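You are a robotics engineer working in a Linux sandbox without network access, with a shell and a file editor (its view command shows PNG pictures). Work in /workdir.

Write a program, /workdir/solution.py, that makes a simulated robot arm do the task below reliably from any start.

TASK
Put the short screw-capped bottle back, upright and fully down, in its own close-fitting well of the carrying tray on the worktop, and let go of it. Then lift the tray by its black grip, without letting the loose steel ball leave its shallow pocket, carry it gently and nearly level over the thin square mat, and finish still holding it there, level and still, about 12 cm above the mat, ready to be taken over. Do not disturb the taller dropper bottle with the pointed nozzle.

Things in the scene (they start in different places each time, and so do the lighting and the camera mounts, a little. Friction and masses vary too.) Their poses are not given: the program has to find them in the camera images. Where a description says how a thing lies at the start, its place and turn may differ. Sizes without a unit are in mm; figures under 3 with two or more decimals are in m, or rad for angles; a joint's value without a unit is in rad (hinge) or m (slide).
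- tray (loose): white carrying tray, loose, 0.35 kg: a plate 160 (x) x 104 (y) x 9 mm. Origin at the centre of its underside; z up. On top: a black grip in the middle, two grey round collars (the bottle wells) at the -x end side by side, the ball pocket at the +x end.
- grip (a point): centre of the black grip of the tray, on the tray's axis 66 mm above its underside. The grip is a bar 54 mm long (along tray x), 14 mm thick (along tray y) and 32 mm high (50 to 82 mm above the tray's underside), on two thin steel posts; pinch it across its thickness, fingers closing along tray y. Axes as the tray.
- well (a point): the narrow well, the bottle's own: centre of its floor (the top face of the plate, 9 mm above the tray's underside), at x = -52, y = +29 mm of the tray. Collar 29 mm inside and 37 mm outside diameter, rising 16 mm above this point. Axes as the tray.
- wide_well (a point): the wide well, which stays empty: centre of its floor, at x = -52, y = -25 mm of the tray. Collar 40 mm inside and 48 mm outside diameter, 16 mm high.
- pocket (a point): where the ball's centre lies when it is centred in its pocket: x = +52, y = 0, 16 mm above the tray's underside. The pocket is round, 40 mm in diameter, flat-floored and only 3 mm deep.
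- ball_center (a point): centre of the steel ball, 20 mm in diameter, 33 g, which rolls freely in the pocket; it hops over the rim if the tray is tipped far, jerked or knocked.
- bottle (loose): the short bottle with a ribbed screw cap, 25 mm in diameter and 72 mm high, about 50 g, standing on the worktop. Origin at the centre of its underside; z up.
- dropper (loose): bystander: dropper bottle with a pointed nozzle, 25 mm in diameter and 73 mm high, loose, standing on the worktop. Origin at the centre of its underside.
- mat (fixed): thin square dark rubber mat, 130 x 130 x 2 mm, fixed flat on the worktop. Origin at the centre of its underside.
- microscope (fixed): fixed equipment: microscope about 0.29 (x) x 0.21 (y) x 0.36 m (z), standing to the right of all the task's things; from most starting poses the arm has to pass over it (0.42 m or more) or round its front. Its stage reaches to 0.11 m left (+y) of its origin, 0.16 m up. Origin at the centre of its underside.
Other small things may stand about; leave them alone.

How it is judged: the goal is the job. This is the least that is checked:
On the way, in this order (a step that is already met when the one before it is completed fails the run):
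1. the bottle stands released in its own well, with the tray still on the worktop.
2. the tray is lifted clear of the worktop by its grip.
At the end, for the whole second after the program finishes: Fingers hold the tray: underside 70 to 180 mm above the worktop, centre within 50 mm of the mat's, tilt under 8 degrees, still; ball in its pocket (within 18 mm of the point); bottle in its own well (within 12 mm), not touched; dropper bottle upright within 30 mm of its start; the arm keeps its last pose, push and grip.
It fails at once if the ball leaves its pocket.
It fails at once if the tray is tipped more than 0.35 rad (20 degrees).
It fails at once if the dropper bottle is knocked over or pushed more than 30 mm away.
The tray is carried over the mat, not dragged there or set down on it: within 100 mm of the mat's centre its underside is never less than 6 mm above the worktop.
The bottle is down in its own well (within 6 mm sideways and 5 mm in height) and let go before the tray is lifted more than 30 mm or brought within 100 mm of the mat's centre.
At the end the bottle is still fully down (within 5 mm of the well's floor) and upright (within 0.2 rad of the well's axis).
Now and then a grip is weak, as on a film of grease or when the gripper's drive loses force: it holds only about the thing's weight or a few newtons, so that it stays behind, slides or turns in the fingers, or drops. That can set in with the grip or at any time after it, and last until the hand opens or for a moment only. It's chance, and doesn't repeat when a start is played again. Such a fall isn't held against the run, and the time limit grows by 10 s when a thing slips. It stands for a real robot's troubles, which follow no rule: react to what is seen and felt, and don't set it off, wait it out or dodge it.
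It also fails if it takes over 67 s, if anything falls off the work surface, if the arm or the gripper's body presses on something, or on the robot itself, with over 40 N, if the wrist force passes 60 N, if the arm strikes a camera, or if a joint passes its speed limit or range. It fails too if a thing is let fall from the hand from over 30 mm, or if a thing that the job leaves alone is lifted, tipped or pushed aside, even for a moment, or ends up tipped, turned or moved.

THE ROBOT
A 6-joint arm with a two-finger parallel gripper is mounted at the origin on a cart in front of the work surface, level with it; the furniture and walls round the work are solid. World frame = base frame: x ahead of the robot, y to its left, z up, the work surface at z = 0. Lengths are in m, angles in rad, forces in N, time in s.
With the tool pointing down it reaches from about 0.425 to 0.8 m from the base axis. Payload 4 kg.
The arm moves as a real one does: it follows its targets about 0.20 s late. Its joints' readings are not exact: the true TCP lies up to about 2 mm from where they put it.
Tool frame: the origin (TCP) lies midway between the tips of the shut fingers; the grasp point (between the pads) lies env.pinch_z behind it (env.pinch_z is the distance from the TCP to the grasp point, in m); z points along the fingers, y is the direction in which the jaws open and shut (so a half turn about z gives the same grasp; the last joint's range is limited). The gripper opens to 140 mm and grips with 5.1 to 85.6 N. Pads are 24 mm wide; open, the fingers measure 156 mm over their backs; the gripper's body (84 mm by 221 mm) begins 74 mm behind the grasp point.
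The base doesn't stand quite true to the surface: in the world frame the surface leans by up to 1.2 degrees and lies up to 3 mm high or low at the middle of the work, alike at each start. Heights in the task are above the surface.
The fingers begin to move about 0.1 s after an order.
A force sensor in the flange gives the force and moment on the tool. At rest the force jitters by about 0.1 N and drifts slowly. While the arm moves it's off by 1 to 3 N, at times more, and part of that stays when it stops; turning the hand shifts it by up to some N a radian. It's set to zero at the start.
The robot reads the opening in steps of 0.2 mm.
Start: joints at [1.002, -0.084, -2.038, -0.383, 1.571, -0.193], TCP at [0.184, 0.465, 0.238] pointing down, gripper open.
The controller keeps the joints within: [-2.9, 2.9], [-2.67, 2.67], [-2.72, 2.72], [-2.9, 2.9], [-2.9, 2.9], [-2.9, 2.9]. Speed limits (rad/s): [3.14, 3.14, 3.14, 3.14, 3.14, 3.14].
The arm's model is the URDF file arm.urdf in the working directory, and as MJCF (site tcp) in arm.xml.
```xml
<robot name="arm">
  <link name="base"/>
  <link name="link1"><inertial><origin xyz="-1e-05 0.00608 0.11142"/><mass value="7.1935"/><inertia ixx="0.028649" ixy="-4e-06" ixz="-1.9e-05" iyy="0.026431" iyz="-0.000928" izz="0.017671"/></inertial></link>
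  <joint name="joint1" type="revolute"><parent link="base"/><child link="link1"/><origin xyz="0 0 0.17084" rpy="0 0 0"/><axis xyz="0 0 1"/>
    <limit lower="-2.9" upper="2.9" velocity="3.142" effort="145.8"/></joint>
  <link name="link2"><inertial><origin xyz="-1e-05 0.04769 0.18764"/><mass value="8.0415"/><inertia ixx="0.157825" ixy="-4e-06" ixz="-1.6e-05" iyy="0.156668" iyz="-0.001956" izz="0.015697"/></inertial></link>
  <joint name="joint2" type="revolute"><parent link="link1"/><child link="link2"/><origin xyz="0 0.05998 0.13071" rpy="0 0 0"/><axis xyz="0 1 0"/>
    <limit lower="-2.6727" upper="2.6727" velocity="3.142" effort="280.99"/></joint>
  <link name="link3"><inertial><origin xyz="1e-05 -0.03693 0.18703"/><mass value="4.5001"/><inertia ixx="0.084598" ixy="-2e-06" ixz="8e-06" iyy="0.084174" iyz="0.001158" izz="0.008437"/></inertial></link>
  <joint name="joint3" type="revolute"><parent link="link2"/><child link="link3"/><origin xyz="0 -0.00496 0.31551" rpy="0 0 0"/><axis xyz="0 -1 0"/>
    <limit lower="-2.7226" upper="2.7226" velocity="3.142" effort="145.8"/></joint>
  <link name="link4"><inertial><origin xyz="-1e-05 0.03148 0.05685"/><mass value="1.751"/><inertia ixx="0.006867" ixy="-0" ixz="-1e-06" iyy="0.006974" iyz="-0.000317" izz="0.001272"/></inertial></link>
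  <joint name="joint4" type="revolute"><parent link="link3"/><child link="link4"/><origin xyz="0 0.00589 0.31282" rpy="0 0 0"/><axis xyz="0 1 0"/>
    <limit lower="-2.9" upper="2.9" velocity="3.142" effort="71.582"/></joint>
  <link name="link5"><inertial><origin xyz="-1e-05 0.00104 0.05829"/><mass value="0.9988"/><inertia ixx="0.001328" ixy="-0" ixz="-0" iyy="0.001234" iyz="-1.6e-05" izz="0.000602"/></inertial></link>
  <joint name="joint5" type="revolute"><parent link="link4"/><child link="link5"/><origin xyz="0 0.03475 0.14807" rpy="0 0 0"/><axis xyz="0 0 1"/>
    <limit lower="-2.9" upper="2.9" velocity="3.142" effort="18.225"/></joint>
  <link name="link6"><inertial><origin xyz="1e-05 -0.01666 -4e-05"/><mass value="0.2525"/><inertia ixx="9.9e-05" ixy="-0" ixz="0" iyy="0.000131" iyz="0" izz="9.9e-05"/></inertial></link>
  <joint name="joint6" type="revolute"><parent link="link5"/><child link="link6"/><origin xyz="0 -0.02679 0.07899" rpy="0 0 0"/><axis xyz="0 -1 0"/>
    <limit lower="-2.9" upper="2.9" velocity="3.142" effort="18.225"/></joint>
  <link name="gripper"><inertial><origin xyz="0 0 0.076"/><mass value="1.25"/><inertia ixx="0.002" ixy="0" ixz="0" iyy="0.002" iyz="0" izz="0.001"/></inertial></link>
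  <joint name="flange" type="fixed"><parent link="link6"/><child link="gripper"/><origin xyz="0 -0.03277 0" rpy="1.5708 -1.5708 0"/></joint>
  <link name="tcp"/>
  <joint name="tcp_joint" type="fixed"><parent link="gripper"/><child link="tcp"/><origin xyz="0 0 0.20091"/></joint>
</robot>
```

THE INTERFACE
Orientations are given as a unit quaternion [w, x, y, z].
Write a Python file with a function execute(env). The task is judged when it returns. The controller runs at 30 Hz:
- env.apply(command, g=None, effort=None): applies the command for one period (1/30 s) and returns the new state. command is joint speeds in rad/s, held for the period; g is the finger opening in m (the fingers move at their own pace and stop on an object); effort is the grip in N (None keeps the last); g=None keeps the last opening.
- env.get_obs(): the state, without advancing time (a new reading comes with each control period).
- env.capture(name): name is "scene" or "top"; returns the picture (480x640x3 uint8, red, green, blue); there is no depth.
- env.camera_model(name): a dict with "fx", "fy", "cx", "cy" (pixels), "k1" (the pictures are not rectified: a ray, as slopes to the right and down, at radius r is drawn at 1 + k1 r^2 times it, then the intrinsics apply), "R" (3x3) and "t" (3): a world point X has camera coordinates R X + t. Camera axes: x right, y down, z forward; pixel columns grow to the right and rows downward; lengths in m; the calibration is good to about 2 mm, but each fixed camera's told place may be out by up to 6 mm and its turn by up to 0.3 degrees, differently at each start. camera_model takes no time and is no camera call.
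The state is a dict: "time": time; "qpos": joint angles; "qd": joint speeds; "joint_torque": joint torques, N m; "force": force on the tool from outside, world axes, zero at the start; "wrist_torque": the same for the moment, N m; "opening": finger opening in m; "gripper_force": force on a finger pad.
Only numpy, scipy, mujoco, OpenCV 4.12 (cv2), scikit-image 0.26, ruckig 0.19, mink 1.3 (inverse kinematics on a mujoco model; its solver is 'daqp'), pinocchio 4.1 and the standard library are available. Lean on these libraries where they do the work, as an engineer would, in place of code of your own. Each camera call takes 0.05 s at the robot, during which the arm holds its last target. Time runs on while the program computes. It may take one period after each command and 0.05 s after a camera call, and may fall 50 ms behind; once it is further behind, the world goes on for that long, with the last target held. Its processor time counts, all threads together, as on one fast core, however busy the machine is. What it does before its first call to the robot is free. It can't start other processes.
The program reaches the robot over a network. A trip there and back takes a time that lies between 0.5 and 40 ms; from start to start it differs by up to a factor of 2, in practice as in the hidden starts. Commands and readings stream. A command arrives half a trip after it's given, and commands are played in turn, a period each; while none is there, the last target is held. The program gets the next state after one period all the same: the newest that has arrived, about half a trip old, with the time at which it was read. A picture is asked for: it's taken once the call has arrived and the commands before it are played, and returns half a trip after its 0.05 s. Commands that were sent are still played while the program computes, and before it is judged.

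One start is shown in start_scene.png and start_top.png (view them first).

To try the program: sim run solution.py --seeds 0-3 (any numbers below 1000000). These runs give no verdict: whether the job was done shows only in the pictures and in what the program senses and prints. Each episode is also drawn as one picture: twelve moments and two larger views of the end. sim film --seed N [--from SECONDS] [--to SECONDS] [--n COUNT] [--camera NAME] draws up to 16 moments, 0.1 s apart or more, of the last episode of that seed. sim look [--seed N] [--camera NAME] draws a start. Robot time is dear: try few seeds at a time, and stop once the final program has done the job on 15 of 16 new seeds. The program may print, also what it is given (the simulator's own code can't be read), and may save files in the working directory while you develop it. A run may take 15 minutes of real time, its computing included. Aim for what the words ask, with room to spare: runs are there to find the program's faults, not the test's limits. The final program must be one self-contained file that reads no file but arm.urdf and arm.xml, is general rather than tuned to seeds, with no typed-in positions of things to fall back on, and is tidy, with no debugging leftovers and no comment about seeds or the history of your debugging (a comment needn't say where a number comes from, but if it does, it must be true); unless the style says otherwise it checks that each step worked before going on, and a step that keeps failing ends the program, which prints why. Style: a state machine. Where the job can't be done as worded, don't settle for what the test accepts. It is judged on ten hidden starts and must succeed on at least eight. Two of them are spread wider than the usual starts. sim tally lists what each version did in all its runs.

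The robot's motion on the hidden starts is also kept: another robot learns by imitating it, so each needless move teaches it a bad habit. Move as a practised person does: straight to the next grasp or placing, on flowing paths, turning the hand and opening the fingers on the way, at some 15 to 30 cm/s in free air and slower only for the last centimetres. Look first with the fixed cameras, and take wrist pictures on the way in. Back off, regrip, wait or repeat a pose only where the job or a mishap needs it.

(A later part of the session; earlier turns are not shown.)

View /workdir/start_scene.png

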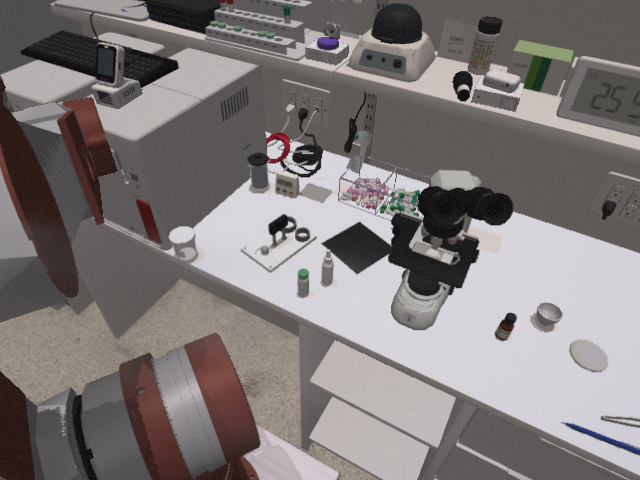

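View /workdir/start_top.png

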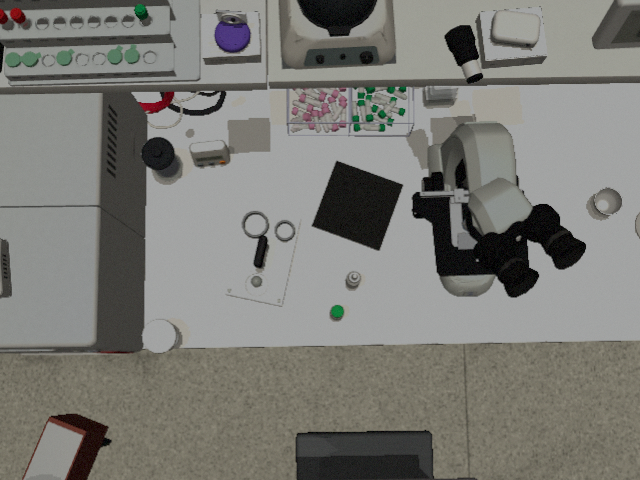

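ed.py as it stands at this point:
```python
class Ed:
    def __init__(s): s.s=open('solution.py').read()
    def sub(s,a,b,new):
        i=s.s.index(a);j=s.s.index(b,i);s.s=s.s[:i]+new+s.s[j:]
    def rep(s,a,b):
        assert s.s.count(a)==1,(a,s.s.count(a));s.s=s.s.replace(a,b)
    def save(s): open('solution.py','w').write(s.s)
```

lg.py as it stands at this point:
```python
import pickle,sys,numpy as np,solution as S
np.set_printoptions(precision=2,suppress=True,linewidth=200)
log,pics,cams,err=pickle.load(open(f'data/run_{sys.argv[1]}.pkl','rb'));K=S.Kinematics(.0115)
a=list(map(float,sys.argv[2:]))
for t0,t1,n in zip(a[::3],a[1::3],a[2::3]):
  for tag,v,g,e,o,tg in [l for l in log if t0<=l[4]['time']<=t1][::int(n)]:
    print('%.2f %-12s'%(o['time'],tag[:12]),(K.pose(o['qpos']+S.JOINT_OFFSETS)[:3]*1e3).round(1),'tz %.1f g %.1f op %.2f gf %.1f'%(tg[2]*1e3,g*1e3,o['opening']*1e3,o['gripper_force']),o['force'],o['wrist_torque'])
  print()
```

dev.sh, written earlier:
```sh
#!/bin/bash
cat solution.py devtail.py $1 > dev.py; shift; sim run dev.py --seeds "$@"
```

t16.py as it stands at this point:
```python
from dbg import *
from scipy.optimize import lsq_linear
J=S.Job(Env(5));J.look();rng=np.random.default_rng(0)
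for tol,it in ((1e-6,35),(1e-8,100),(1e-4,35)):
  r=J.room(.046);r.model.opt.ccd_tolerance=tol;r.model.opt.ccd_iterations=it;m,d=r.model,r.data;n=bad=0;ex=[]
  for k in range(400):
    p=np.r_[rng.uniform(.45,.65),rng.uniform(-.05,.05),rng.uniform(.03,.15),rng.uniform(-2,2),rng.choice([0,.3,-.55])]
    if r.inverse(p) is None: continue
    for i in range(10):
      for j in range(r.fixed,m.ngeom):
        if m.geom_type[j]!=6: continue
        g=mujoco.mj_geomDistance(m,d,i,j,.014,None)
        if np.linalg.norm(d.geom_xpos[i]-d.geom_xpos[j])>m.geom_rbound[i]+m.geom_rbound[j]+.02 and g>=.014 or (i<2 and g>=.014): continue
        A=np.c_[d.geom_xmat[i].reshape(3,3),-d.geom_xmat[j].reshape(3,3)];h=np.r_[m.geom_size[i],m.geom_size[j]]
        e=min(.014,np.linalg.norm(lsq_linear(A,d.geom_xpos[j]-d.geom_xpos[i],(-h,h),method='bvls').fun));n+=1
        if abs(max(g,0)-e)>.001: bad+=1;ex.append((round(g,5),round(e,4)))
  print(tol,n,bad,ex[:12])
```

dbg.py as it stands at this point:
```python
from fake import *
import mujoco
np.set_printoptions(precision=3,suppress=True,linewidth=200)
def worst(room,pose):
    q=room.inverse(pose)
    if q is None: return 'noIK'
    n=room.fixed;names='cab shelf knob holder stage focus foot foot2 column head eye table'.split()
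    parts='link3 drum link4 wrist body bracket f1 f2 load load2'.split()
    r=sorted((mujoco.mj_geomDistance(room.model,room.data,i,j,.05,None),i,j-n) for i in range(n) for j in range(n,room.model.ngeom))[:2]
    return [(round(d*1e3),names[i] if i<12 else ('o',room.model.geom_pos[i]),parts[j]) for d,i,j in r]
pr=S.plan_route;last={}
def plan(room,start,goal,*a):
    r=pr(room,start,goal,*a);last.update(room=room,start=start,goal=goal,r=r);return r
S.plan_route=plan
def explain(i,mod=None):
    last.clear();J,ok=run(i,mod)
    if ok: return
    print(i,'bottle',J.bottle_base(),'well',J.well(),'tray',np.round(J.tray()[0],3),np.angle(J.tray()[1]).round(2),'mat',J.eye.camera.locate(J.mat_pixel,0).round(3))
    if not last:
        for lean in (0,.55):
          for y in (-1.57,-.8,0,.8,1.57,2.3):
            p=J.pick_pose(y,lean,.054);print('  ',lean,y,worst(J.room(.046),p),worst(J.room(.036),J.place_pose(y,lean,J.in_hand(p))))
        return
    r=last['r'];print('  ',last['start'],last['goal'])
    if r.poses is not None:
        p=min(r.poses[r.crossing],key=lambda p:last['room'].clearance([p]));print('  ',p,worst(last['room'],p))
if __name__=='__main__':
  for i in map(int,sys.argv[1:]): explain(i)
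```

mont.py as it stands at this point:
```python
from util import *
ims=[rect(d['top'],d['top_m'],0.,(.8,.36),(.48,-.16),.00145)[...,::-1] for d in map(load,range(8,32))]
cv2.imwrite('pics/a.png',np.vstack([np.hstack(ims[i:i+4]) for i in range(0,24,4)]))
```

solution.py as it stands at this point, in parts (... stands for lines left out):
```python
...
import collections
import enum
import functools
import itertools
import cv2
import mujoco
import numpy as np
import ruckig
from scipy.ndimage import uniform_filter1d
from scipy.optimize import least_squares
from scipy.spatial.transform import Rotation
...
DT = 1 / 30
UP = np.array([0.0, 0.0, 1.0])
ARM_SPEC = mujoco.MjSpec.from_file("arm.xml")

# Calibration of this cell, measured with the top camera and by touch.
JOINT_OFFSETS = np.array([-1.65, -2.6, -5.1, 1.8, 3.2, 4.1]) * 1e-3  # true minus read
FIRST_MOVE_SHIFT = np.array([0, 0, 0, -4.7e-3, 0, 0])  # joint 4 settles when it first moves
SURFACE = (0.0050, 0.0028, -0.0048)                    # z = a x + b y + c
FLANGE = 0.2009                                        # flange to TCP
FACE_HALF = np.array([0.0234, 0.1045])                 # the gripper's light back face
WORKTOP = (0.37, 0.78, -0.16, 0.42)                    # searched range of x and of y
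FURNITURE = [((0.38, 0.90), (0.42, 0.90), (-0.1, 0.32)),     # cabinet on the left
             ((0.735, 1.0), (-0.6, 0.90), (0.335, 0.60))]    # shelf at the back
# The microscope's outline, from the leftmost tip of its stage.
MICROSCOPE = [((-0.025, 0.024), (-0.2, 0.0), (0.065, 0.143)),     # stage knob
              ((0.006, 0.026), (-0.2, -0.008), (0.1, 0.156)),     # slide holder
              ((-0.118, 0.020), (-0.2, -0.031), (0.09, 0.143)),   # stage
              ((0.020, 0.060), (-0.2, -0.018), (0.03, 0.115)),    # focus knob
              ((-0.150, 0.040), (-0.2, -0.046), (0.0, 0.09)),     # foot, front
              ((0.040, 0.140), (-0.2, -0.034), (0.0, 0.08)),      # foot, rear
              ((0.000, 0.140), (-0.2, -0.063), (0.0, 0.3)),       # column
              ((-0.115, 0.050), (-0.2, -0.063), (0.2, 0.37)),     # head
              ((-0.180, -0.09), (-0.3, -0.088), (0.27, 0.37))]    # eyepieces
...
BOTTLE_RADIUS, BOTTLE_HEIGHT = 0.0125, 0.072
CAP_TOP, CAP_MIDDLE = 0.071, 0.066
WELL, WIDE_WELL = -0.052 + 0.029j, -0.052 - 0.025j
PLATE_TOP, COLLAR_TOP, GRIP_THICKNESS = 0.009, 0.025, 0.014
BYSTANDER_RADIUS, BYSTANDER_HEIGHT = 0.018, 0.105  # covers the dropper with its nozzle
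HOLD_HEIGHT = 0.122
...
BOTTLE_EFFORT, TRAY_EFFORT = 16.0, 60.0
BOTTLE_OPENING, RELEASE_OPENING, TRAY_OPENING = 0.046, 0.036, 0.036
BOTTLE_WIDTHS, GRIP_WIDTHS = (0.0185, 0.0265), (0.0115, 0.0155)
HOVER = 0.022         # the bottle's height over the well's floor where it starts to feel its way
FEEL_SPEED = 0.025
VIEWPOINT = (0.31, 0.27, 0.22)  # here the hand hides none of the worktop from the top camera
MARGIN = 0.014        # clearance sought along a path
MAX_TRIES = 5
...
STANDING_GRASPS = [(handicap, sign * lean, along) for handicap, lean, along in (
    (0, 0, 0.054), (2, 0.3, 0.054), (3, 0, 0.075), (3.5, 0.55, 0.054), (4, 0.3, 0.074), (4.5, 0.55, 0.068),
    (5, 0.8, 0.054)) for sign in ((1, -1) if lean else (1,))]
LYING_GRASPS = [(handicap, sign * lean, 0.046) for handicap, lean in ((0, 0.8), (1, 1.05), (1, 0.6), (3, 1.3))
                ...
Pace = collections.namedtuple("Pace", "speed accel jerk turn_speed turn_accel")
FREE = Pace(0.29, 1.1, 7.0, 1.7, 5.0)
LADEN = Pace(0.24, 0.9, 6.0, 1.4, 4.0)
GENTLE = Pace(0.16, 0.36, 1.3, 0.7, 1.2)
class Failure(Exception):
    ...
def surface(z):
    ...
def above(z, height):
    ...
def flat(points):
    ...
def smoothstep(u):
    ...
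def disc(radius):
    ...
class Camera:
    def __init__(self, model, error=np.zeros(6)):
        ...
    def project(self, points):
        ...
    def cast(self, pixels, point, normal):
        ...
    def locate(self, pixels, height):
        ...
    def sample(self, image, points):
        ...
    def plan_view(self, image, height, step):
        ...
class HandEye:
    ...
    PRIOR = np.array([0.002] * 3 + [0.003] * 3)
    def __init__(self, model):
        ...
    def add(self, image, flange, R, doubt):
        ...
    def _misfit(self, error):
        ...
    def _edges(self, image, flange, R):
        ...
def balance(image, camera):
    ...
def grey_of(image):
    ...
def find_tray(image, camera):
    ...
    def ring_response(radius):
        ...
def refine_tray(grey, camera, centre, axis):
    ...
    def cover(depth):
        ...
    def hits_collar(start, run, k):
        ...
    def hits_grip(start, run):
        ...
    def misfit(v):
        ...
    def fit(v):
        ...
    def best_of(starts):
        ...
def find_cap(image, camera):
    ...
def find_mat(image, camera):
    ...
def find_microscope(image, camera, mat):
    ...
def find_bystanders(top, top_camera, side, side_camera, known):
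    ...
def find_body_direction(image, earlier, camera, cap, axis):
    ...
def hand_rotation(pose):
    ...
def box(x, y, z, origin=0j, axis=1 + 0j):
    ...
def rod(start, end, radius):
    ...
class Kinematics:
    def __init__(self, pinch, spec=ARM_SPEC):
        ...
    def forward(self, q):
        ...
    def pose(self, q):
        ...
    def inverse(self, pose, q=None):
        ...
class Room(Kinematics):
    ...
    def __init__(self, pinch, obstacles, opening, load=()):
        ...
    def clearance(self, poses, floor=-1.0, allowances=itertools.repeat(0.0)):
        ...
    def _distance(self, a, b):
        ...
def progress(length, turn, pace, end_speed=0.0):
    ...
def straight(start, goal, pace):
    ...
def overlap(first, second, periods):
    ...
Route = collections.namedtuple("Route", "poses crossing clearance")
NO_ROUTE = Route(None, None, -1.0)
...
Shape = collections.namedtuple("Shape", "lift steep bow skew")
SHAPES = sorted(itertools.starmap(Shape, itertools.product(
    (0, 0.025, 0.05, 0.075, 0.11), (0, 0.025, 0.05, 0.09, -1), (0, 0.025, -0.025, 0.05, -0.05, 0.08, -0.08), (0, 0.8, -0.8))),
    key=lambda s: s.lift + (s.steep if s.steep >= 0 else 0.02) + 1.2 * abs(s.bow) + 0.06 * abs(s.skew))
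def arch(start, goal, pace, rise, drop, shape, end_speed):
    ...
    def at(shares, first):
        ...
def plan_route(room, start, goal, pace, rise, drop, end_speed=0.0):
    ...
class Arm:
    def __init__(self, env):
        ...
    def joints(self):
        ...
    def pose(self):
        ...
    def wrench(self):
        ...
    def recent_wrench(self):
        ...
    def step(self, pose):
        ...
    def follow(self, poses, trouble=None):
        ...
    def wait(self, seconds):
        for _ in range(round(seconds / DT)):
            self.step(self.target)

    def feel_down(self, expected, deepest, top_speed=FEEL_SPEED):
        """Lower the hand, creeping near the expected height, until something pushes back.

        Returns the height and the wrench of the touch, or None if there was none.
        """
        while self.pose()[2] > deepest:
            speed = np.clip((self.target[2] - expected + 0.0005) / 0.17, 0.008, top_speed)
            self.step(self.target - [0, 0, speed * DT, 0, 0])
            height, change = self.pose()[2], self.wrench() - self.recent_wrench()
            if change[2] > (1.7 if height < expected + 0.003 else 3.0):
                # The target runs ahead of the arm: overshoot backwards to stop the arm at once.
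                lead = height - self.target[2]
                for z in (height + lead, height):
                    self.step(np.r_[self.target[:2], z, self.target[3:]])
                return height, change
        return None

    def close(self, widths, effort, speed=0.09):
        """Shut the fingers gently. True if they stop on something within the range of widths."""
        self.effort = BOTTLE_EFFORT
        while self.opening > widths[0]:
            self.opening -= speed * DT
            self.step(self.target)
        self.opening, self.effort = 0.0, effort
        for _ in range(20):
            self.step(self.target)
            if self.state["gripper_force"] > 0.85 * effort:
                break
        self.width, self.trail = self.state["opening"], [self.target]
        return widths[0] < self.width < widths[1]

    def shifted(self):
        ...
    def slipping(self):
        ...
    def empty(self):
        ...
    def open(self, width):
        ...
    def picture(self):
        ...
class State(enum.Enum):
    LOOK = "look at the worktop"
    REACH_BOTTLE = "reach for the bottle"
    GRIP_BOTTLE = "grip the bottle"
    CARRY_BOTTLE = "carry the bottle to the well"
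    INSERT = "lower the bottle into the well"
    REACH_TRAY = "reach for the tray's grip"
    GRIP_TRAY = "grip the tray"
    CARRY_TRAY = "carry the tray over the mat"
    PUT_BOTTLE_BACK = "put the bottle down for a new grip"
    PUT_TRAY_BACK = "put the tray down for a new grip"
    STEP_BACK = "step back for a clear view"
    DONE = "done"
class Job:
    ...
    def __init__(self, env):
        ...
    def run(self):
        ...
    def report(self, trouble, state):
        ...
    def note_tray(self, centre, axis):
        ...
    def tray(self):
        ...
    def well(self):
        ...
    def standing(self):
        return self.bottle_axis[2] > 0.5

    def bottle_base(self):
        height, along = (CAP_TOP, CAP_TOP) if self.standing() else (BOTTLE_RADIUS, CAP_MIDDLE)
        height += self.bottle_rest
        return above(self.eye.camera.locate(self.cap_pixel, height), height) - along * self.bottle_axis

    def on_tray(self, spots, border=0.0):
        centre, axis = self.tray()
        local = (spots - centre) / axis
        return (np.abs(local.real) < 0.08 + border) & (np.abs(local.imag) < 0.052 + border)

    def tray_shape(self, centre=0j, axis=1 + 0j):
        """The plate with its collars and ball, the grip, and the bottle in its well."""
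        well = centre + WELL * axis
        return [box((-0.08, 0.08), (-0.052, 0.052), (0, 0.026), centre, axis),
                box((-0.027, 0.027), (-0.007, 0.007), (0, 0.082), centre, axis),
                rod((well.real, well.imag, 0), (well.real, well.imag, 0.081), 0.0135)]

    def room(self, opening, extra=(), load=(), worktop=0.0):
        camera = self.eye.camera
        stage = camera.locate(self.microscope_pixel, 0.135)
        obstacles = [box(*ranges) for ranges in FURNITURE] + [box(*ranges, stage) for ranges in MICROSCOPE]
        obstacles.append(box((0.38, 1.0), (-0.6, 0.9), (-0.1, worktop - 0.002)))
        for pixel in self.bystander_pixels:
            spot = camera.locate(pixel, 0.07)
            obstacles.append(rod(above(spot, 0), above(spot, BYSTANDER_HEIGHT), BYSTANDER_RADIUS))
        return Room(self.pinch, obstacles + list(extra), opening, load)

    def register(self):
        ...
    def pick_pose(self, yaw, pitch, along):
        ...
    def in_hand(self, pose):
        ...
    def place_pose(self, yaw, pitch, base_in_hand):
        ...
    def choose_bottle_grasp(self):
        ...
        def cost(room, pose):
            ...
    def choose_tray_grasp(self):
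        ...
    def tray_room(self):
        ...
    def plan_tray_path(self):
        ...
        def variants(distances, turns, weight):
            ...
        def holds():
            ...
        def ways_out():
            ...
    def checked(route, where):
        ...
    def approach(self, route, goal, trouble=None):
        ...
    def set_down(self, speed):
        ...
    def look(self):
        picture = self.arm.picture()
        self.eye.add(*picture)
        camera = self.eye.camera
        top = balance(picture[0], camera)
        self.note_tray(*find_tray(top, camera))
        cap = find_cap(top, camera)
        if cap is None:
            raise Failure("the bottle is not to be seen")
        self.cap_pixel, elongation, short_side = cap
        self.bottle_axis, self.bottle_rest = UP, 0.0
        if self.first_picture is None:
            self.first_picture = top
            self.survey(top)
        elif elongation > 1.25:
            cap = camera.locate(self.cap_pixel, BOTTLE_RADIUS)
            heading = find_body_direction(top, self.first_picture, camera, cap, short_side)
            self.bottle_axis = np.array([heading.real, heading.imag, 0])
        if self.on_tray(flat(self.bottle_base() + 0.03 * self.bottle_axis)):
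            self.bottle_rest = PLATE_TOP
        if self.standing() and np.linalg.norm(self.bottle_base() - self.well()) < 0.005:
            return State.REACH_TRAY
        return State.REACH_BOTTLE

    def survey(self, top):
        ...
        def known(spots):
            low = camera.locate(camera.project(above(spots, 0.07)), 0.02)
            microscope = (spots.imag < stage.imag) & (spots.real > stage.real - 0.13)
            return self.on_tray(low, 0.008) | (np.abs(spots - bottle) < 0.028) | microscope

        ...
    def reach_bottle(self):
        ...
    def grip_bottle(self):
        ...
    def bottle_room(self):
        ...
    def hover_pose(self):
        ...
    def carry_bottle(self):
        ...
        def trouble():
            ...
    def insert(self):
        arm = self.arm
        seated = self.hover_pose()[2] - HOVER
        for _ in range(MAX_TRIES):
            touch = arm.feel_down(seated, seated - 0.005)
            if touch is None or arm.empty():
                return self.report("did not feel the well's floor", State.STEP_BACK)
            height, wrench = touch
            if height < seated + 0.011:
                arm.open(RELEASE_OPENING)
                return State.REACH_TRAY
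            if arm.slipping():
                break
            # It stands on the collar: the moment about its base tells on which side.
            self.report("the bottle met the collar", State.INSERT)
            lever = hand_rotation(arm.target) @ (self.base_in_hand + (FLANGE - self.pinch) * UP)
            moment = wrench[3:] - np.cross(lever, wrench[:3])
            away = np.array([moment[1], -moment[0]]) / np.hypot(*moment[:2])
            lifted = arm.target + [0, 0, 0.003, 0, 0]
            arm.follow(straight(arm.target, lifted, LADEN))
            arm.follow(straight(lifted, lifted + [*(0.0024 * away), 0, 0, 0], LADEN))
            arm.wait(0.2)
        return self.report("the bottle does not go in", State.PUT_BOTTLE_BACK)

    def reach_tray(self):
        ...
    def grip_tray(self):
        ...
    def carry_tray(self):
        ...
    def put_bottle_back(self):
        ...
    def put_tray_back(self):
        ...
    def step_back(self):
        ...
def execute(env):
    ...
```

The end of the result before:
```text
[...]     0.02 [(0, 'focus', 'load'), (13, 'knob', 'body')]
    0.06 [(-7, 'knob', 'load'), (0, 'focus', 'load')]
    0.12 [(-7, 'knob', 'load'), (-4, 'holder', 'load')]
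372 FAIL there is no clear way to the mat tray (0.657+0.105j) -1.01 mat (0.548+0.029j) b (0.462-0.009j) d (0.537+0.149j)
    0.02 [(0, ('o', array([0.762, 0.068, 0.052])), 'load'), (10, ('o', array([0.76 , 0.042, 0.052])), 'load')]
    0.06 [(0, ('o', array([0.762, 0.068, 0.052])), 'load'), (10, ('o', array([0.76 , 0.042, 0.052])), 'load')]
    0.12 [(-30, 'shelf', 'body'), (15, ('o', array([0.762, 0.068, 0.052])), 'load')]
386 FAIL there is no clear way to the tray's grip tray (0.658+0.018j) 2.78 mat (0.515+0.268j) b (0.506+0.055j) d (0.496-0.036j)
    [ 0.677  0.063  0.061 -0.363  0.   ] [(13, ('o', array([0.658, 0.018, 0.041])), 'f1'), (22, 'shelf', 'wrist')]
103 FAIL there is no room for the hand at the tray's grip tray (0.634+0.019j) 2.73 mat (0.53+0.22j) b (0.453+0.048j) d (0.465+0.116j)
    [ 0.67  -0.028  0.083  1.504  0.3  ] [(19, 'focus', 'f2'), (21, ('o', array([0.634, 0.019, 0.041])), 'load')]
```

```bash
cd /workdir; python - <<'E'
from ed import Ed
e=Ed()
e.sub('    def on_tray','    def tray_shape','''    def off_tray(self, spots):
        """How far the spots are from the tray's outline; 0 on it."""
        centre, axis = self.tray()
        local = (spots - centre) / axis
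        return np.hypot(np.maximum(np.abs(local.real) - 0.08, 0), np.maximum(np.abs(local.imag) - 0.052, 0))

''')
e.rep('if self.on_tray(flat(self.bottle_base() + 0.03 * self.bottle_axis)):','if self.off_tray(flat(self.bottle_base() + 0.03 * self.bottle_axis)) == 0:')
e.rep('return self.on_tray(low, 0.008) |','return (self.off_tray(low) < 0.008) |')
e.rep('''            obstacles.append(rod(above(spot, 0), above(spot, BYSTANDER_HEIGHT), BYSTANDER_RADIUS))
''','''            radius = np.clip(self.off_tray(spot) - 0.006, 0.002, BYSTANDER_RADIUS)  # it stands beside the tray
            obstacles.append(rod(above(spot, 0), above(spot, BYSTANDER_HEIGHT), radius))
''')
e.save()
E
sed -i 's/g=mujoco.mj_geomDistance(m,d,i,j,.014,None)/g=r._distance(i,j)/; s/((1e-6,35),(1e-8,100),(1e-4,35))/((1e-6,35),)/; s/range(400)/range(1500)/' t16.py; python t16.py
sed -i 's/mujoco.mj_geomDistance(room.model,room.data,i,j,.05,None)/room._distance(i,j)/' dbg.py
export OMP_NUM_THREADS=1; python mc.py 0 400; python mc.py .2 300
```

```text
1e-06 22110 2 [(0.0, np.float64(0.0073)), (0.0, np.float64(0.0052))]
386 FAIL there is no clear way to the tray's grip tray (0.658+0.018j) 2.78 mat (0.515+0.268j) b (0.506+0.055j) d (0.496-0.036j)
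103 FAIL there is no room for the hand at the tray's grip tray (0.634+0.019j) 2.73 mat (0.53+0.22j) b (0.453+0.048j) d (0.465+0.116j)
364 FAIL there is no clear way to the mat tray (0.624+0.035j) -0.91 mat (0.504+0.311j) b (0.436+0.211j) d (0.416+0.046j)
ok 397 400
[[  0.003 240.     10.167   0.622   0.   ]
 [  0.009 245.     10.367   0.672   0.   ]
 [  0.011 254.6    10.753   0.77    0.   ]
 [  0.013 277.     11.533   1.163   0.   ]
 [  0.014 348.8    12.94    1.737   0.   ]
 [  0.014 475.     13.908   1.862   0.02 ]
 [  0.014 727.     14.4     2.337   0.03 ]]
87 FAIL there is no room for the hand at the bottle or at the well tray (0.631+0.129j) 2.72 mat (0.519+0.309j) b (0.544-0.052j) d (0.413-0.025j)
233 FAIL there is no room for the hand at the bottle or at the well tray (0.553+0.098j) 1.43 mat (0.53+0.297j) b (0.538-0.058j) d (0.458+0.006j)
242 FAIL there is no room for the hand at the bottle or at the well tray (0.613+0.108j) 0.82 mat (0.513+0.238j) b (0.553-0.039j) d (0.403+0.308j)
17 FAIL there is no room for the hand at the bottle or at the well tray (0.636+0.105j) -0.39 mat (0.526+0.305j) b (0.51-0.058j) d (0.511+0.012j)
116 FAIL there is no clear way to the mat tray (0.641+0.098j) -2.02 mat (0.571+0.29j) b (0.489+0.088j) d (0.556+0.121j)
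118 FAIL there is no clear way to the mat tray (0.634+0.032j) 2.39 mat (0.486+0.288j) b (0.471-0.045j) d (0.466+0.191j)
24 FAIL there is no clear way to the mat tray (0.623+0.031j) 2.47 mat (0.504+0.31j) b (0.464-0.056j) d (0.474+0.04j)
138 FAIL there is no room for the hand at the bottle or at the well tray (0.621+0.301j) 1.47 mat (0.541+0.042j) b (0.546-0.056j) d (0.52+0.173j)
173 FAIL there is no room for the hand at the bottle or at the well tray (0.579+0.265j) -2.64 mat (0.635+0.095j) b (0.555-0.062j) d (0.408+0.202j)
178 FAIL there is no clear way to the mat tray (0.657+0.044j) -2.03 mat (0.533+0.152j) b (0.523-0.021j) d (0.564+0.077j)
107 FAIL the way leads out of the arm's reach tray (0.692+0.124j) -1.48 mat (0.528+0.056j) b (0.421-0.058j) d (0.404+0.325j)
258 FAIL there is no clear way to the mat tray (0.668+0.034j) 1.83 mat (0.64+0.198j) b (0.421+0.172j) d (0.495+0.226j)
265 FAIL there is no room for the hand at the tray's grip tray (0.624+0.021j) -0.41 mat (0.58+0.286j) b (0.49+0.024j) d (0.518+0.082j)
ok 287 300
[[  0.004 240.     10.033   0.613   0.   ]
 [  0.011 249.16   10.4     0.693   0.   ]
 [  0.012 259.6    10.767   0.823   0.   ]
 [  0.013 284.     11.633   1.274   0.   ]
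 [  0.014 372.     12.813   1.774   0.01 ]
 [  0.014 453.48   13.843   1.858   0.02 ]
 [  0.014 812.     15.5     2.086   0.03 ]]
```

```bash
cd /workdir; cat > su_plain.py <<'E'
def setup(job,spy):
    fd=job.arm.feel_down
    def feel(*a):
        r=fd(*a);print('  touch',None if r is None else ('%.1f'%((r[0]-a[0])*1e3),r[1]),'width %.1f'%(job.arm.width*1e3));return r
    job.arm.feel_down=feel
E
./dev.sh su_plain.py 5,29,9,13,20,22 | tee out.txt
cat > ends.py <<'E'
import re,sys,pickle,cv2,numpy as np
hs=re.findall(r'log (\w+)',open('out.txt').read());ims=[]
for h in hs:
    log,pics,cams,err=pickle.load(open(f'data/run_{h}.pkl','rb'))
    a=cv2.resize(pics[-2][2][90:360,130:470,::-1],(453,360),interpolation=cv2.INTER_CUBIC);b=cv2.resize(pics[-1][2][120:330,190:450,::-1],(446,360),interpolation=cv2.INTER_CUBIC)
    ims.append(np.hstack([a,b]));cv2.putText(ims[-1],h,(5,20),0,.6,(0,255,255))
if len(ims)%2: ims.append(ims[0]*0)
cv2.imwrite('pics/a.png',np.vstack([np.hstack(ims[i:i+2]) for i in range(0,len(ims),2)]))
E
python ends.py
```

View /workdir/pics/a.png

```text
seed 5: ran (13.58 s, 0.3 s of it while the program computed)
  peaks (forces smoothed over 0.04 s; joint_speed as a share of its limit): {'wrist_N': 5.25, 'joint_speed': 0.42}
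  printed:
      touch ('-0.0', array([-0.41, -0.6 ,  2.14, -0.13,  0.03, -0.04])) width 21.8
    DONE
    look@0.0 reach_bottle@0.1 grip_bottle@3.5 carry_bottle@4.0 insert@6.0 reach_tray@7.5 grip_tray@8.9 carry_tray@9.3
    log 088820 cam [ 0.09 -1.07  3.14 -0.98 -0.6   3.36] 4
seed 29: ran (15.67 s, 0.19 s of it while the program computed)
  peaks (forces smoothed over 0.04 s; joint_speed as a share of its limit): {'wrist_N': 5.52, 'joint_speed': 0.54}
  printed:
      touch ('-0.1', array([-0.07, -0.28,  2.7 , -0.05,  0.12,  0.  ])) width 23.9
    DONE
    look@0.0 reach_bottle@0.1 grip_bottle@3.0 carry_bottle@3.5 insert@5.4 reach_tray@6.9 grip_tray@9.5 carry_tray@11.3
    log 571a7e cam [ 0.63 -0.77 -3.99  0.55 -1.8   4.75] 4
seed 9: ran (14.67 s, 0.25 s of it while the program computed)
  peaks (forces smoothed over 0.04 s; joint_speed as a share of its limit): {'wrist_N': 6.13, 'joint_speed': 0.46}
  printed:
      touch ('0.0', array([-2.11,  0.03,  4.23,  0.04,  0.41, -0.01])) width 23.9
    DONE
    look@0.0 reach_bottle@0.1 grip_bottle@3.0 carry_bottle@3.4 insert@5.2 reach_tray@6.7 grip_tray@8.4 carry_tray@9.8
    log 259c72 cam [-0.35  1.43  2.39 -5.54 -2.49 -0.72] 4
seed 13: ran (14.84 s, 0.19 s of it while the program computed)
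  peaks (forces smoothed over 0.04 s; joint_speed as a share of its limit): {'wrist_N': 5.85, 'joint_speed': 0.27}
  printed:
      touch ('-0.0', array([-1.37,  0.28,  2.78,  0.07,  0.22, -0.01])) width 24.0
    DONE
    look@0.0 reach_bottle@0.1 grip_bottle@3.0 carry_bottle@3.5 insert@5.4 reach_tray@6.9 grip_tray@8.4 carry_tray@8.8
    log 289298 cam [-0.21  2.21  0.17 -0.91 -1.93 -3.06] 4
seed 20: ran (13.36 s, 0.2 s of it while the program computed)
  peaks (forces smoothed over 0.04 s; joint_speed as a share of its limit): {'wrist_N': 5.31, 'joint_speed': 0.25}
  printed:
      touch ('0.0', array([-0.24, -0.33,  2.03,  0.02,  0.12,  0.01])) width 23.9
    DONE
    look@0.0 reach_bottle@0.1 grip_bottle@3.1 carry_bottle@3.6 insert@5.3 reach_tray@6.8 grip_tray@8.2 carry_tray@8.6
    log 90279f cam [ 3.75  0.15 -1.41  1.66  1.41 -4.93] 4
seed 22: ran (13.94 s, 0.23 s of it while the program computed)
  peaks (forces smoothed over 0.04 s; joint_speed as a share of its limit): {'wrist_N': 4.82, 'joint_speed': 0.43}
  printed:
      touch ('-0.0', array([-0.39,  0.18,  2.17,  0.06, -0.04,  0.01])) width 23.9
    DONE
    look@0.0 reach_bottle@0.1 grip_bottle@2.6 carry_bottle@3.1 insert@5.6 reach_tray@7.1 grip_tray@8.9 carry_tray@9.3
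    log 171e2f cam [ 0.59  0.22  1.55  1.82  1.03 -2.35] 4
seed 5 drawn, picture: /workdir/pics/film_47_5.png
seed 9 drawn, picture: /workdir/pics/film_47_9.png
seed 13 drawn, picture: /workdir/pics/film_47_13.png
seed 20 drawn, picture: /workdir/pics/film_47_20.png
seed 22 drawn, picture: /workdir/pics/film_47_22.png
seed 29 drawn, picture: /workdir/pics/film_47_29.png
6 run
```

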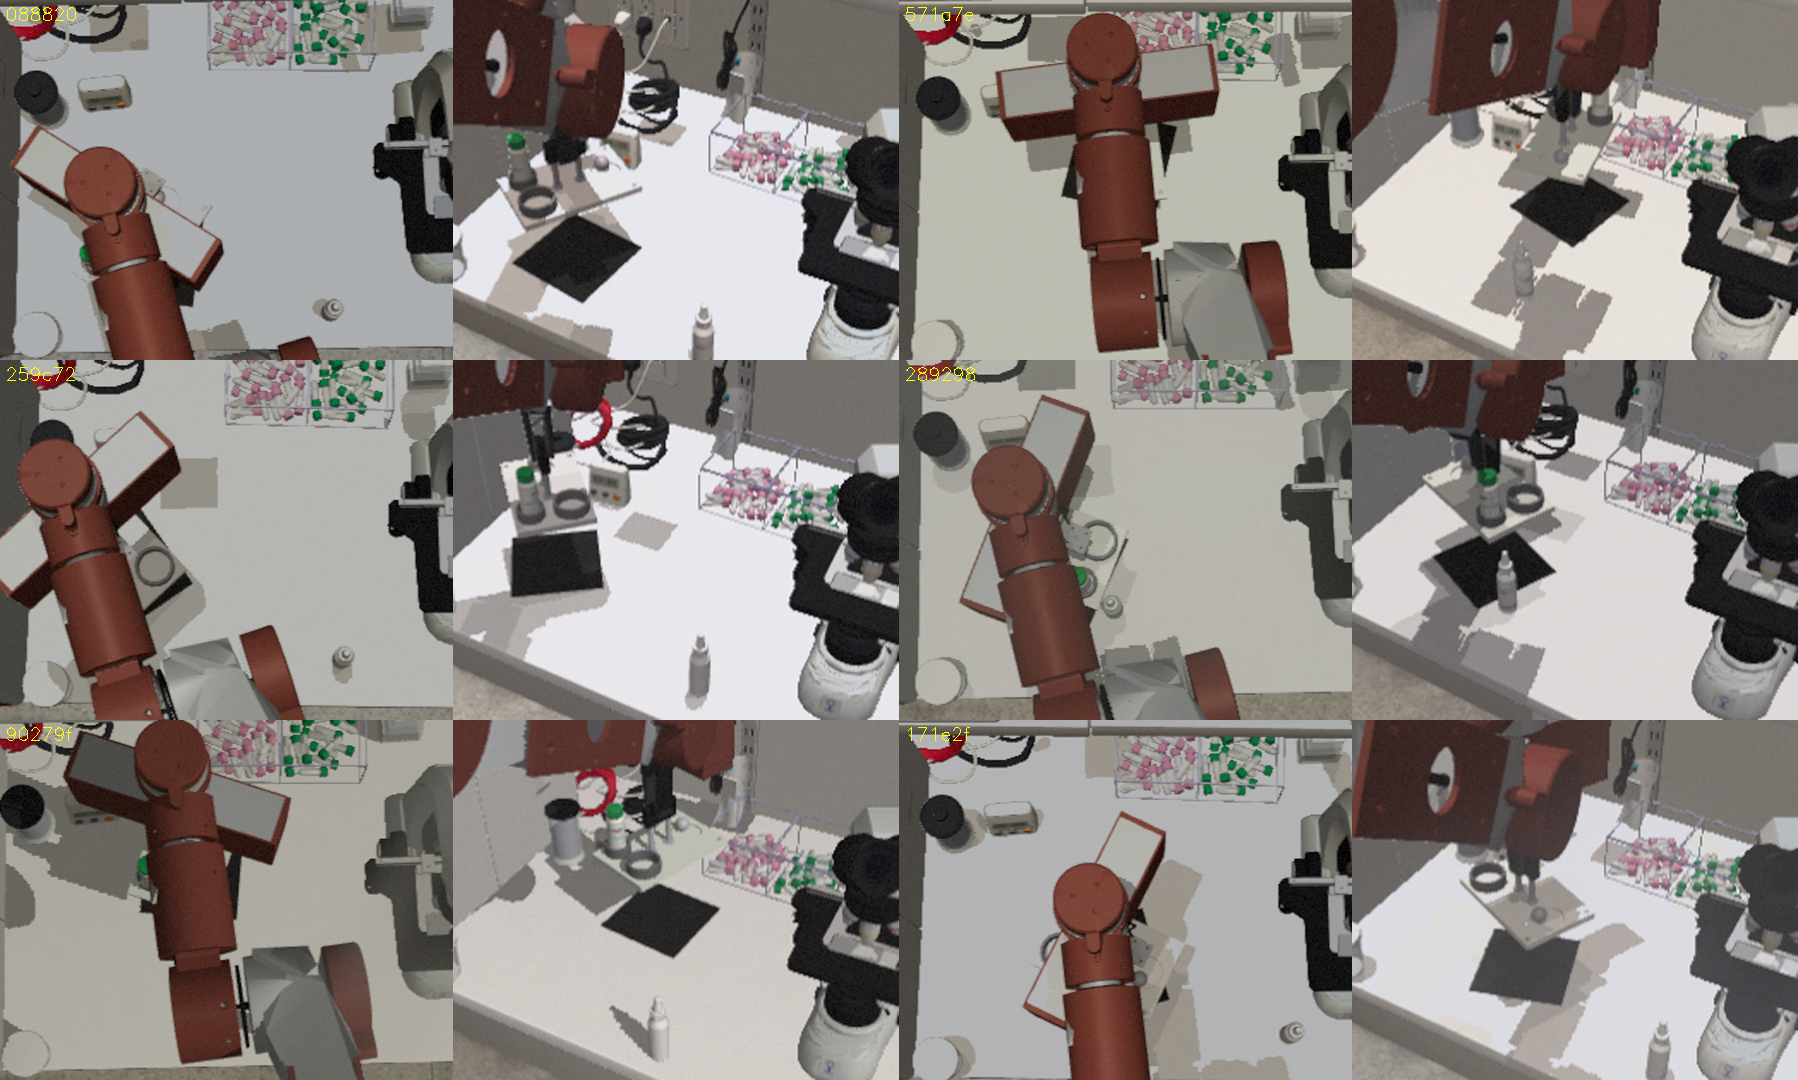

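```bash
cd /workdir; python lg.py 571a7e 9.4 12.2 3; sim film --seed 29 --from 9.3 --to 12.3 --n 8 --camera scene
```

```bash
cd /workdir; cat su_plain.py > su_rim.py; cat >> su_rim.py <<'E'
    ins=job.insert;rng=np.random.default_rng()
    def insert():
        job.insert=ins
        a=rng.uniform(0,6.28);r=rng.uniform(3.2,5.5)*1e-3;d=np.r_[r*np.cos(a),r*np.sin(a),0,0,0];t=job.arm.target
        job.arm.follow(straight(t,t+d,LADEN));print('injected',d[:2]*1e3,'yaw %.2f'%t[3])
        s=ins();print('final offset',(job.arm.target-t)[:2]*1e3);return s
    job.insert=insert
E
./dev.sh su_rim.py 2,6,10 | tee out.txt
```

```text
9.41 reach_tray   [556.4 299.7  86.8] tz 66.2 g 100.0 op 100.08 gf 0.0 [ 0.58 -6.85  0.07] [ 0.04  0.01 -0.12]
9.51 reach_tray   [555.3 299.3  73.3] tz 61.2 g 100.0 op 100.08 gf 0.0 [ 1.21 -6.56 -1.19] [ 0.05  0.01 -0.12]
9.61 grip_tray    [555.  299.2  65.4] tz 60.8 g 96.3 op 100.08 gf 0.0 [ 1.78 -7.11 -0.84] [ 0.04  0.01 -0.13]
9.71 grip_tray    [555.6 299.4  63. ] tz 60.8 g 90.8 op 97.68 gf 0.0 [ 1.04 -6.56  0.16] [ 0.05  0.   -0.12]
9.81 grip_tray    [556.1 299.6  62.5] tz 60.8 g 85.3 op 92.50 gf 0.0 [ 1.48 -6.44  0.42] [ 0.05  0.01 -0.11]
9.91 grip_tray    [556.  299.6  61.9] tz 60.8 g 79.8 op 87.14 gf 0.0 [ 1.34 -6.55  0.38] [ 0.05  0.01 -0.12]
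10.01 grip_tray    [555.9 299.5  61.5] tz 60.8 g 74.3 op 81.59 gf 0.0 [ 1.34 -6.82  0.39] [ 0.05  0.01 -0.12]
10.11 grip_tray    [555.7 299.8  61.3] tz 60.8 g 68.8 op 76.22 gf 0.7 [ 1.55 -5.57  0.53] [ 0.35  0.06 -0.13]
10.21 grip_tray    [555.7 300.   61.3] tz 60.8 g 63.3 op 70.67 gf 0.5 [ 1.82 -5.08  0.87] [ 0.28  0.04 -0.12]
10.31 grip_tray    [555.8 299.9  61.3] tz 60.8 g 57.8 op 65.12 gf 0.5 [ 1.41 -5.68  1.29] [ 0.28  0.03 -0.12]
10.41 grip_tray    [555.7 300.   61.3] tz 60.8 g 52.3 op 59.57 gf 0.5 [ 1.09 -5.84  1.82] [ 0.32  0.04 -0.13]
10.51 grip_tray    [555.7 299.8  61.2] tz 60.8 g 46.8 op 54.20 gf 0.5 [ 1.39 -5.8   1.53] [ 0.31  0.03 -0.13]
10.61 grip_tray    [555.6 299.8  61. ] tz 60.8 g 41.3 op 48.65 gf 0.5 [ 1.23 -5.87  0.99] [ 0.31  0.06 -0.13]
10.71 grip_tray    [555.6 299.7  61. ] tz 60.8 g 35.8 op 43.10 gf 0.5 [ 1.52 -6.05  1.59] [ 0.31  0.04 -0.12]
10.81 grip_tray    [555.6 299.7  60.9] tz 60.8 g 30.3 op 37.74 gf 0.5 [ 1.23 -5.67  1.74] [ 0.3   0.05 -0.12]
10.91 grip_tray    [555.6 299.7  61. ] tz 60.8 g 24.8 op 32.19 gf 0.5 [ 1.43 -5.59  1.18] [ 0.29  0.05 -0.12]
11.01 grip_tray    [555.6 299.7  60.9] tz 60.8 g 19.3 op 26.64 gf 0.5 [ 1.39 -5.66  1.26] [ 0.29  0.04 -0.12]
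11.11 grip_tray    [555.6 299.6  60.9] tz 60.8 g 13.8 op 21.09 gf 0.5 [ 1.64 -5.89  0.85] [ 0.29  0.05 -0.13]
11.21 grip_tray    [555.6 299.5  60.9] tz 60.8 g 0.0 op 15.72 gf 0.5 [ 1.48 -5.92  0.76] [ 0.29  0.04 -0.13]
11.31 carry_tray   [555.7 299.4  60.9] tz 60.8 g 0.0 op 13.69 gf 60.0 [ 0.77 -6.39  1.8 ] [ 0.25  0.24 -0.13]
11.41 carry_tray   [555.7 299.4  60.9] tz 60.9 g 0.0 op 13.69 gf 60.0 [ 1.14 -6.07  1.14] [ 0.28  0.16 -0.12]
11.51 carry_tray   [555.7 299.4  60.9] tz 61.8 g 0.0 op 13.69 gf 60.0 [ 1.23 -5.99  1.34] [ 0.3   0.12 -0.12]
11.61 carry_tray   [555.5 299.1  60.9] tz 64.8 g 0.0 op 13.69 gf 60.0 [ 2.59 -5.86  0.25] [ 0.31 -0.23 -0.13]
11.71 carry_tray   [554.  298.2  61.2] tz 71.0 g 0.0 op 13.69 gf 60.0 [ 1.43 -6.61 -4.4 ] [ 0.06  0.01 -0.13]
11.81 carry_tray   [553.4 298.1  65.7] tz 80.8 g 0.0 op 13.69 gf 60.0 [ 1.24 -5.64 -5.64] [ 0.07  0.04 -0.12]
11.91 carry_tray   [554.2 298.3  75. ] tz 93.7 g 0.0 op 13.69 gf 60.0 [ 0.53 -7.42 -5.4 ] [ 0.06  0.03 -0.12]
12.01 carry_tray   [555.1 298.7  87.2] tz 108.7 g 0.0 op 13.69 gf 60.0 [ 1.51 -6.32 -5.14] [ 0.09  0.04 -0.13]
12.11 carry_tray   [555.9 298.2 101.1] tz 124.5 g 0.0 op 13.69 gf 60.0 [ 1.87 -6.15 -5.4 ] [ 0.11  0.07 -0.13]

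picture: /workdir/pics/part_0_29.png
```

```text
seed 2: ran (14.53 s, 0.21 s of it while the program computed)
  peaks (forces smoothed over 0.04 s; joint_speed as a share of its limit): {'wrist_N': 5.68, 'joint_speed': 0.47}
  printed:
    injected [-3.09 -1.54] yaw 2.35
      touch ('-0.1', array([-1.19, -0.72,  1.78, -0.1 ,  0.2 , -0.01])) width 23.9
    final offset [-3.09 -1.54]
    DONE
    look@0.0 reach_bottle@0.1 grip_bottle@3.2 carry_bottle@3.7 insert@6.4 reach_tray@7.9 grip_tray@9.7 carry_tray@10.1
    log 380dcd cam [-0.11  2.29  0.6  -2.   -1.01 -3.62] 4
seed 6: ran (16.83 s, 0.18 s of it while the program computed)
  peaks (forces smoothed over 0.04 s; joint_speed as a share of its limit): {'wrist_N': 6.38, 'joint_speed': 0.29}
  printed:
    injected [ 1.19 -4.53] yaw -0.19
      touch ('15.8', array([-1.72, -0.16,  5.28, -0.07,  0.39, -0.01])) width 23.9
    6.7 s: the bottle met the collar; will lower the bottle into the well
      touch ('-0.0', array([-0.53, -0.36,  1.83, -0.07,  0.13, -0.01])) width 23.9
    final offset [-0.89 -3.33]
    11.2 s: the tray is not held firmly; will put the tray down for a new grip
      touch None width 13.7
    DONE
    look@0.0 reach_bottle@0.1 grip_bottle@3.0 carry_bottle@3.5 insert@6.2 reach_tray@8.9 grip_tray@10.4 carry_tray@10.8 put_tray_back@11.2 grip_tray@12.1 carry_tray@12.5
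    log 32b2ec cam [ 1.29  0.97 -3.36  0.79  0.61 -3.4 ] 4
seed 10: ran (18.53 s, 0.21 s of it while the program computed)
  peaks (forces smoothed over 0.04 s; joint_speed as a share of its limit): {'wrist_N': 8.78, 'joint_speed': 0.2}
  printed:
    injected [0.25 5.33] yaw 0.69
      touch ('15.9', array([-0.88,  0.03,  3.22,  0.02,  0.2 ,  0.  ])) width 23.9
    5.8 s: the bottle met the collar; will lower the bottle into the well
      touch ('15.8', array([-2.34, -1.94,  7.66, -0.21,  0.44,  0.01])) width 23.9
    7.0 s: the bottle met the collar; will lower the bottle into the well
      touch ('15.6', array([-1.22, -0.21,  4.56, -0.12,  0.17,  0.01])) width 23.9
    8.2 s: the bottle met the collar; will lower the bottle into the well
      touch ('15.8', array([-0.64, -1.08,  5.79, -0.08,  0.23,  0.02])) width 23.9
    9.4 s: the bottle met the collar; will lower the bottle into the well
      touch ('-0.1', array([-1.6 , -0.64,  3.54, -0.09,  0.29, -0.  ])) width 23.9
    final offset [-3.83  0.14]
    DONE
    look@0.0 reach_bottle@0.1 grip_bottle@2.8 carry_bottle@3.3 insert@5.3 reach_tray@11.6 grip_tray@13.1 carry_tray@13.5
    log ff8346 cam [-1.51  0.71  1.    0.16  0.04  1.01] 4
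seed 2 drawn, picture: /workdir/pics/film_50_2.png
seed 6 drawn, picture: /workdir/pics/film_50_6.png
seed 10 drawn, picture: /workdir/pics/film_50_10.png
3 run
```

```bash
cd /workdir; python - <<'E'
from ed import Ed
e=Ed()
e.rep('FACE_HALF = ','SENSOR = 0.231                                         # origin of the wrist moment to TCP\nFACE_HALF = ')
e.rep('''        Returns the height and the wrench of the touch, or None if there was none.
''','''        Returns the height of the touch, or None if there was none.
''')
e.rep('return height, change','return height')
e.rep('''    def close(self''','''    def resting_wrench(self, pose):
        """Move to a pose nearby and read the sensor there at rest, where it is quiet."""
        self.follow(straight(self.target, pose, LADEN))
        self.wait(0.55)
        return np.mean(self.wrenches, axis=0)

    def close(self''')
e.sub('            touch = arm.feel_down(seated','        return self.report("the bottle does not go in"','''            height = arm.feel_down(seated, seated - 0.005)
            if height is None or arm.empty():
                return self.report("did not feel the well's floor", State.STEP_BACK)
            if height < seated + 0.011:
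                arm.open(RELEASE_OPENING)
                return State.REACH_TRAY
            if arm.slipping():
                break
            # It stands on the collar: the moment about its base tells on which side.
            self.report("the bottle met the collar", State.INSERT)
            pressed, lifted = arm.target - [0, 0, 0.0005, 0, 0], arm.target + [0, 0, 0.002, 0, 0]
            wrench = arm.resting_wrench(pressed) - arm.resting_wrench(lifted)
            lever = hand_rotation(lifted) @ (self.base_in_hand + (SENSOR - self.pinch) * UP)
            moment = wrench[3:] - np.cross(lever, wrench[:3])
            away = np.array([moment[1], -moment[0]]) / np.hypot(*moment[:2])
            arm.follow(straight(lifted, lifted + [*(0.0032 * away), 0, 0, 0], LADEN))
''')
e.save()
E
sed -i "s/('%.1f'%((r\[0\]-a\[0\])\*1e3),r\[1\])/'%.1f'%((r-a[0])*1e3)/" su_plain.py su_rim.py
sed -i 's/uniform(3.2,5.5)/uniform(4.5,7.5)/' su_rim.py
cat >> su_rim.py <<'E'
    rw=job.arm.resting_wrench;buf=[]
    def rw2(p):
        w=rw(p);buf.append(w)
        if len(buf)%2==0:
            d=buf[-2]-buf[-1];lever=hand_rotation(p)@(job.base_in_hand+(SENSOR-job.pinch)*UP);m=d[3:]-np.cross(lever,d[:3])
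            print('   F',d[:3],'contact at',np.array([-m[1],m[0]])/d[2]*1e3,'offset',(p-job.hover_pose())[:2]*1e3)
        return w
    job.arm.resting_wrench=rw2
E
cat su_plain.py > su_drop.py; cat >> su_drop.py <<'E'
    rng=np.random.default_rng();when=rng.uniform(.7,1.2);st={}
    def fault(s,g,e):
        if s.tag=='carry_bottle': st.setdefault('t',s.job.arm.state['time'])
        if 't' in st and 0<s.job.arm.state['time']-st['t']-when<.3: return .03,e
        return g,e
    spy.fault=fault;look=job.look
    def look2():
        s=look();print('  look: base',job.bottle_base()*1e3,'axis',job.bottle_axis,'rest',job.bottle_rest);return s
    job.look=look2
E
./dev.sh su_rim.py 6,10; ./dev.sh su_drop.py 3,8,15 | tee out.txt
```

```text
seed 6: ran (48.53 s, 0.31 s of it while the program computed)
  peaks (forces smoothed over 0.04 s; joint_speed as a share of its limit): {'wrist_N': 10.71, 'joint_speed': 0.44}
  printed:
    injected [2.13 6.88] yaw -0.19
      touch 15.7 width 23.9
    6.9 s: the bottle met the collar; will lower the bottle into the well
       F [0.89 0.23 4.59] contact at [-2.05 13.83] offset [2.13 6.88]
      touch 15.8 width 23.9
    9.1 s: the bottle met the collar; will lower the bottle into the well
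       F [1.26 0.29 4.05] contact at [-23.06  31.19] offset [2.6  3.72]
      touch 15.8 width 23.9
    11.3 s: the bottle met the collar; will lower the bottle into the well
       F [0.59 0.68 3.85] contact at [  8.9  -14.88] offset [4.5  1.14]
      touch 15.8 width 23.9
    13.6 s: the bottle met the collar; will lower the bottle into the well
       F [0.87 0.11 4.03] contact at [10.59 24.45] offset [2.86 3.89]
      touch 15.6 width 23.9
    15.9 s: the bottle met the collar; will lower the bottle into the well
       F [0.69 0.29 4.59] contact at [12.87 32.36] offset [1.58 0.95]
    17.7 s: the bottle does not go in; will put the bottle down for a new grip
    final offset [ 0.4  -2.02]
      touch 1.4 width 23.9
      touch -0.1 width 23.9
    DONE
    look@0.0 reach_bottle@0.1 grip_bottle@3.0 carry_bottle@3.5 insert@6.3 put_bottle_back@17.7 step_back@33.3 look@35.7 reach_bottle@35.7 grip_bottle@37.9 carry_bottle@38.3 insert@40.7 reach_tray@42.3 grip_tray@43.8 carry_tray@44.2
    log 32b2ec cam [ 1.85  1.71 -3.11  1.62 -0.05 -3.27] 8
seed 10: ran (45.78 s, 0.33 s of it while the program computed)
  peaks (forces smoothed over 0.04 s; joint_speed as a share of its limit): {'wrist_N': 10.62, 'joint_speed': 0.39}
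  printed:
    injected [3.4  6.24] yaw 0.69
      touch 15.9 width 23.9
    5.8 s: the bottle met the collar; will lower the bottle into the well
       F [ 0.69 -0.01  4.03] contact at [ -6.74 -19.4 ] offset [3.4  6.24]
      touch 15.9 width 23.9
    8.0 s: the bottle met the collar; will lower the bottle into the well
       F [-0.02 -0.01  5.64] contact at [ -0.32 -24.68] offset [4.45 9.26]
      touch 15.9 width 23.9
    10.2 s: the bottle met the collar; will lower the bottle into the well
       F [-0.05  0.13  4.67] contact at [  5.13 -19.17] offset [ 4.5  12.46]
      touch 15.8 width 23.9
    12.4 s: the bottle met the collar; will lower the bottle into the well
       F [ 1.07 -0.13  4.03] contact at [-4.67 -6.73] offset [ 3.67 15.55]
      touch 15.8 width 23.9
    14.7 s: the bottle met the collar; will lower the bottle into the well
       F [-0.36  0.62  4.55] contact at [  4.07 -51.03] offset [ 5.49 18.18]
    16.5 s: the bottle does not go in; will put the bottle down for a new grip
    final offset [ 5.24 21.37]
      touch 1.0 width 23.9
      touch -0.0 width 23.9
    DONE
    look@0.0 reach_bottle@0.1 grip_bottle@2.8 carry_bottle@3.3 insert@5.3 put_bottle_back@16.5 step_back@31.1 look@33.2 reach_bottle@33.3 grip_bottle@35.2 carry_bottle@35.7 insert@37.3 reach_tray@38.9 grip_tray@40.4 carry_tray@40.8
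    log ff8346 cam [-3.43  0.51  1.14 -0.01  2.26  0.6 ] 8
seed 6 drawn, picture: /workdir/pics/film_52_6.png
seed 10 drawn, picture: /workdir/pics/film_52_10.png
2 run
seed 3: ran (9.25 s, 0.37 s of it while the program computed)
  peaks (forces smoothed over 0.04 s; joint_speed as a share of its limit): {'wrist_N': 5.42, 'joint_speed': 0.32}
  printed:
      look: base [455.42  -2.26  -2.53] axis [0. 0. 1.] rest 0.0
    5.0 s: the bottle is not held firmly; will put the bottle down for a new grip
      look: base [527.05  99.16  10.79] axis [-0.03  1.    0.  ] rest 0.0
    Stopped there is no room for the hand at the bottle or at the well
    look@0.0 reach_bottle@0.1 grip_bottle@3.2 carry_bottle@3.7 put_bottle_back@5.0 step_back@5.4 look@7.7 reach_bottle@7.8
    log 31db24 cam [ 2.9   0.13 -0.94 -0.45  0.92 -2.98] 4
seed 8: ran (9.21 s, 0.29 s of it while the program computed)
  peaks (forces smoothed over 0.04 s; joint_speed as a share of its limit): {'wrist_N': 6.01, 'joint_speed': 0.37}
  printed:
      look: base [453.04 -13.54  -2.57] axis [0. 0. 1.] rest 0.0
    5.1 s: the bottle is not held firmly; will put the bottle down for a new grip
      look: base [510.67  86.7   10.72] axis [0.12 0.99 0.  ] rest 0.0
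    Stopped there is no room for the hand at the bottle or at the well
    look@0.0 reach_bottle@0.1 grip_bottle@3.2 carry_bottle@3.7 put_bottle_back@5.1 step_back@5.5 look@7.7 reach_bottle@7.7
    log 95a227 cam [ 0.54 -0.72  1.47 -0.44  1.38 -2.7 ] 4
seed 15: stopped at 9.61 s: the arm or the gripper's body pressed on something with over 40 N (arm forearm on robot_cart_c0) (9.61 s, 0.42 s of it while the program computed)
  peaks (forces smoothed over 0.04 s; joint_speed as a share of its limit): {'wrist_N': 4.16, 'joint_speed': 0.55}
  printed:
      look: base [500.6   77.28  -2.08] axis [0. 0. 1.] rest 0.0
    4.6 s: the bottle is not held firmly; will put the bottle down for a new grip
      look: base [470.89 121.37  10.21] axis [-0.84  0.54  0.  ] rest 0.0
    look@0.0 reach_bottle@0.1 grip_bottle@3.1 carry_bottle@3.5 put_bottle_back@4.6 step_back@5.0 look@7.1 reach_bottle@7.1
seed 3 drawn, picture: /workdir/pics/film_55_3.png
seed 8 drawn, picture: /workdir/pics/film_55_8.png
seed 15 drawn, picture: /workdir/pics/film_55_15.png
3 run
```

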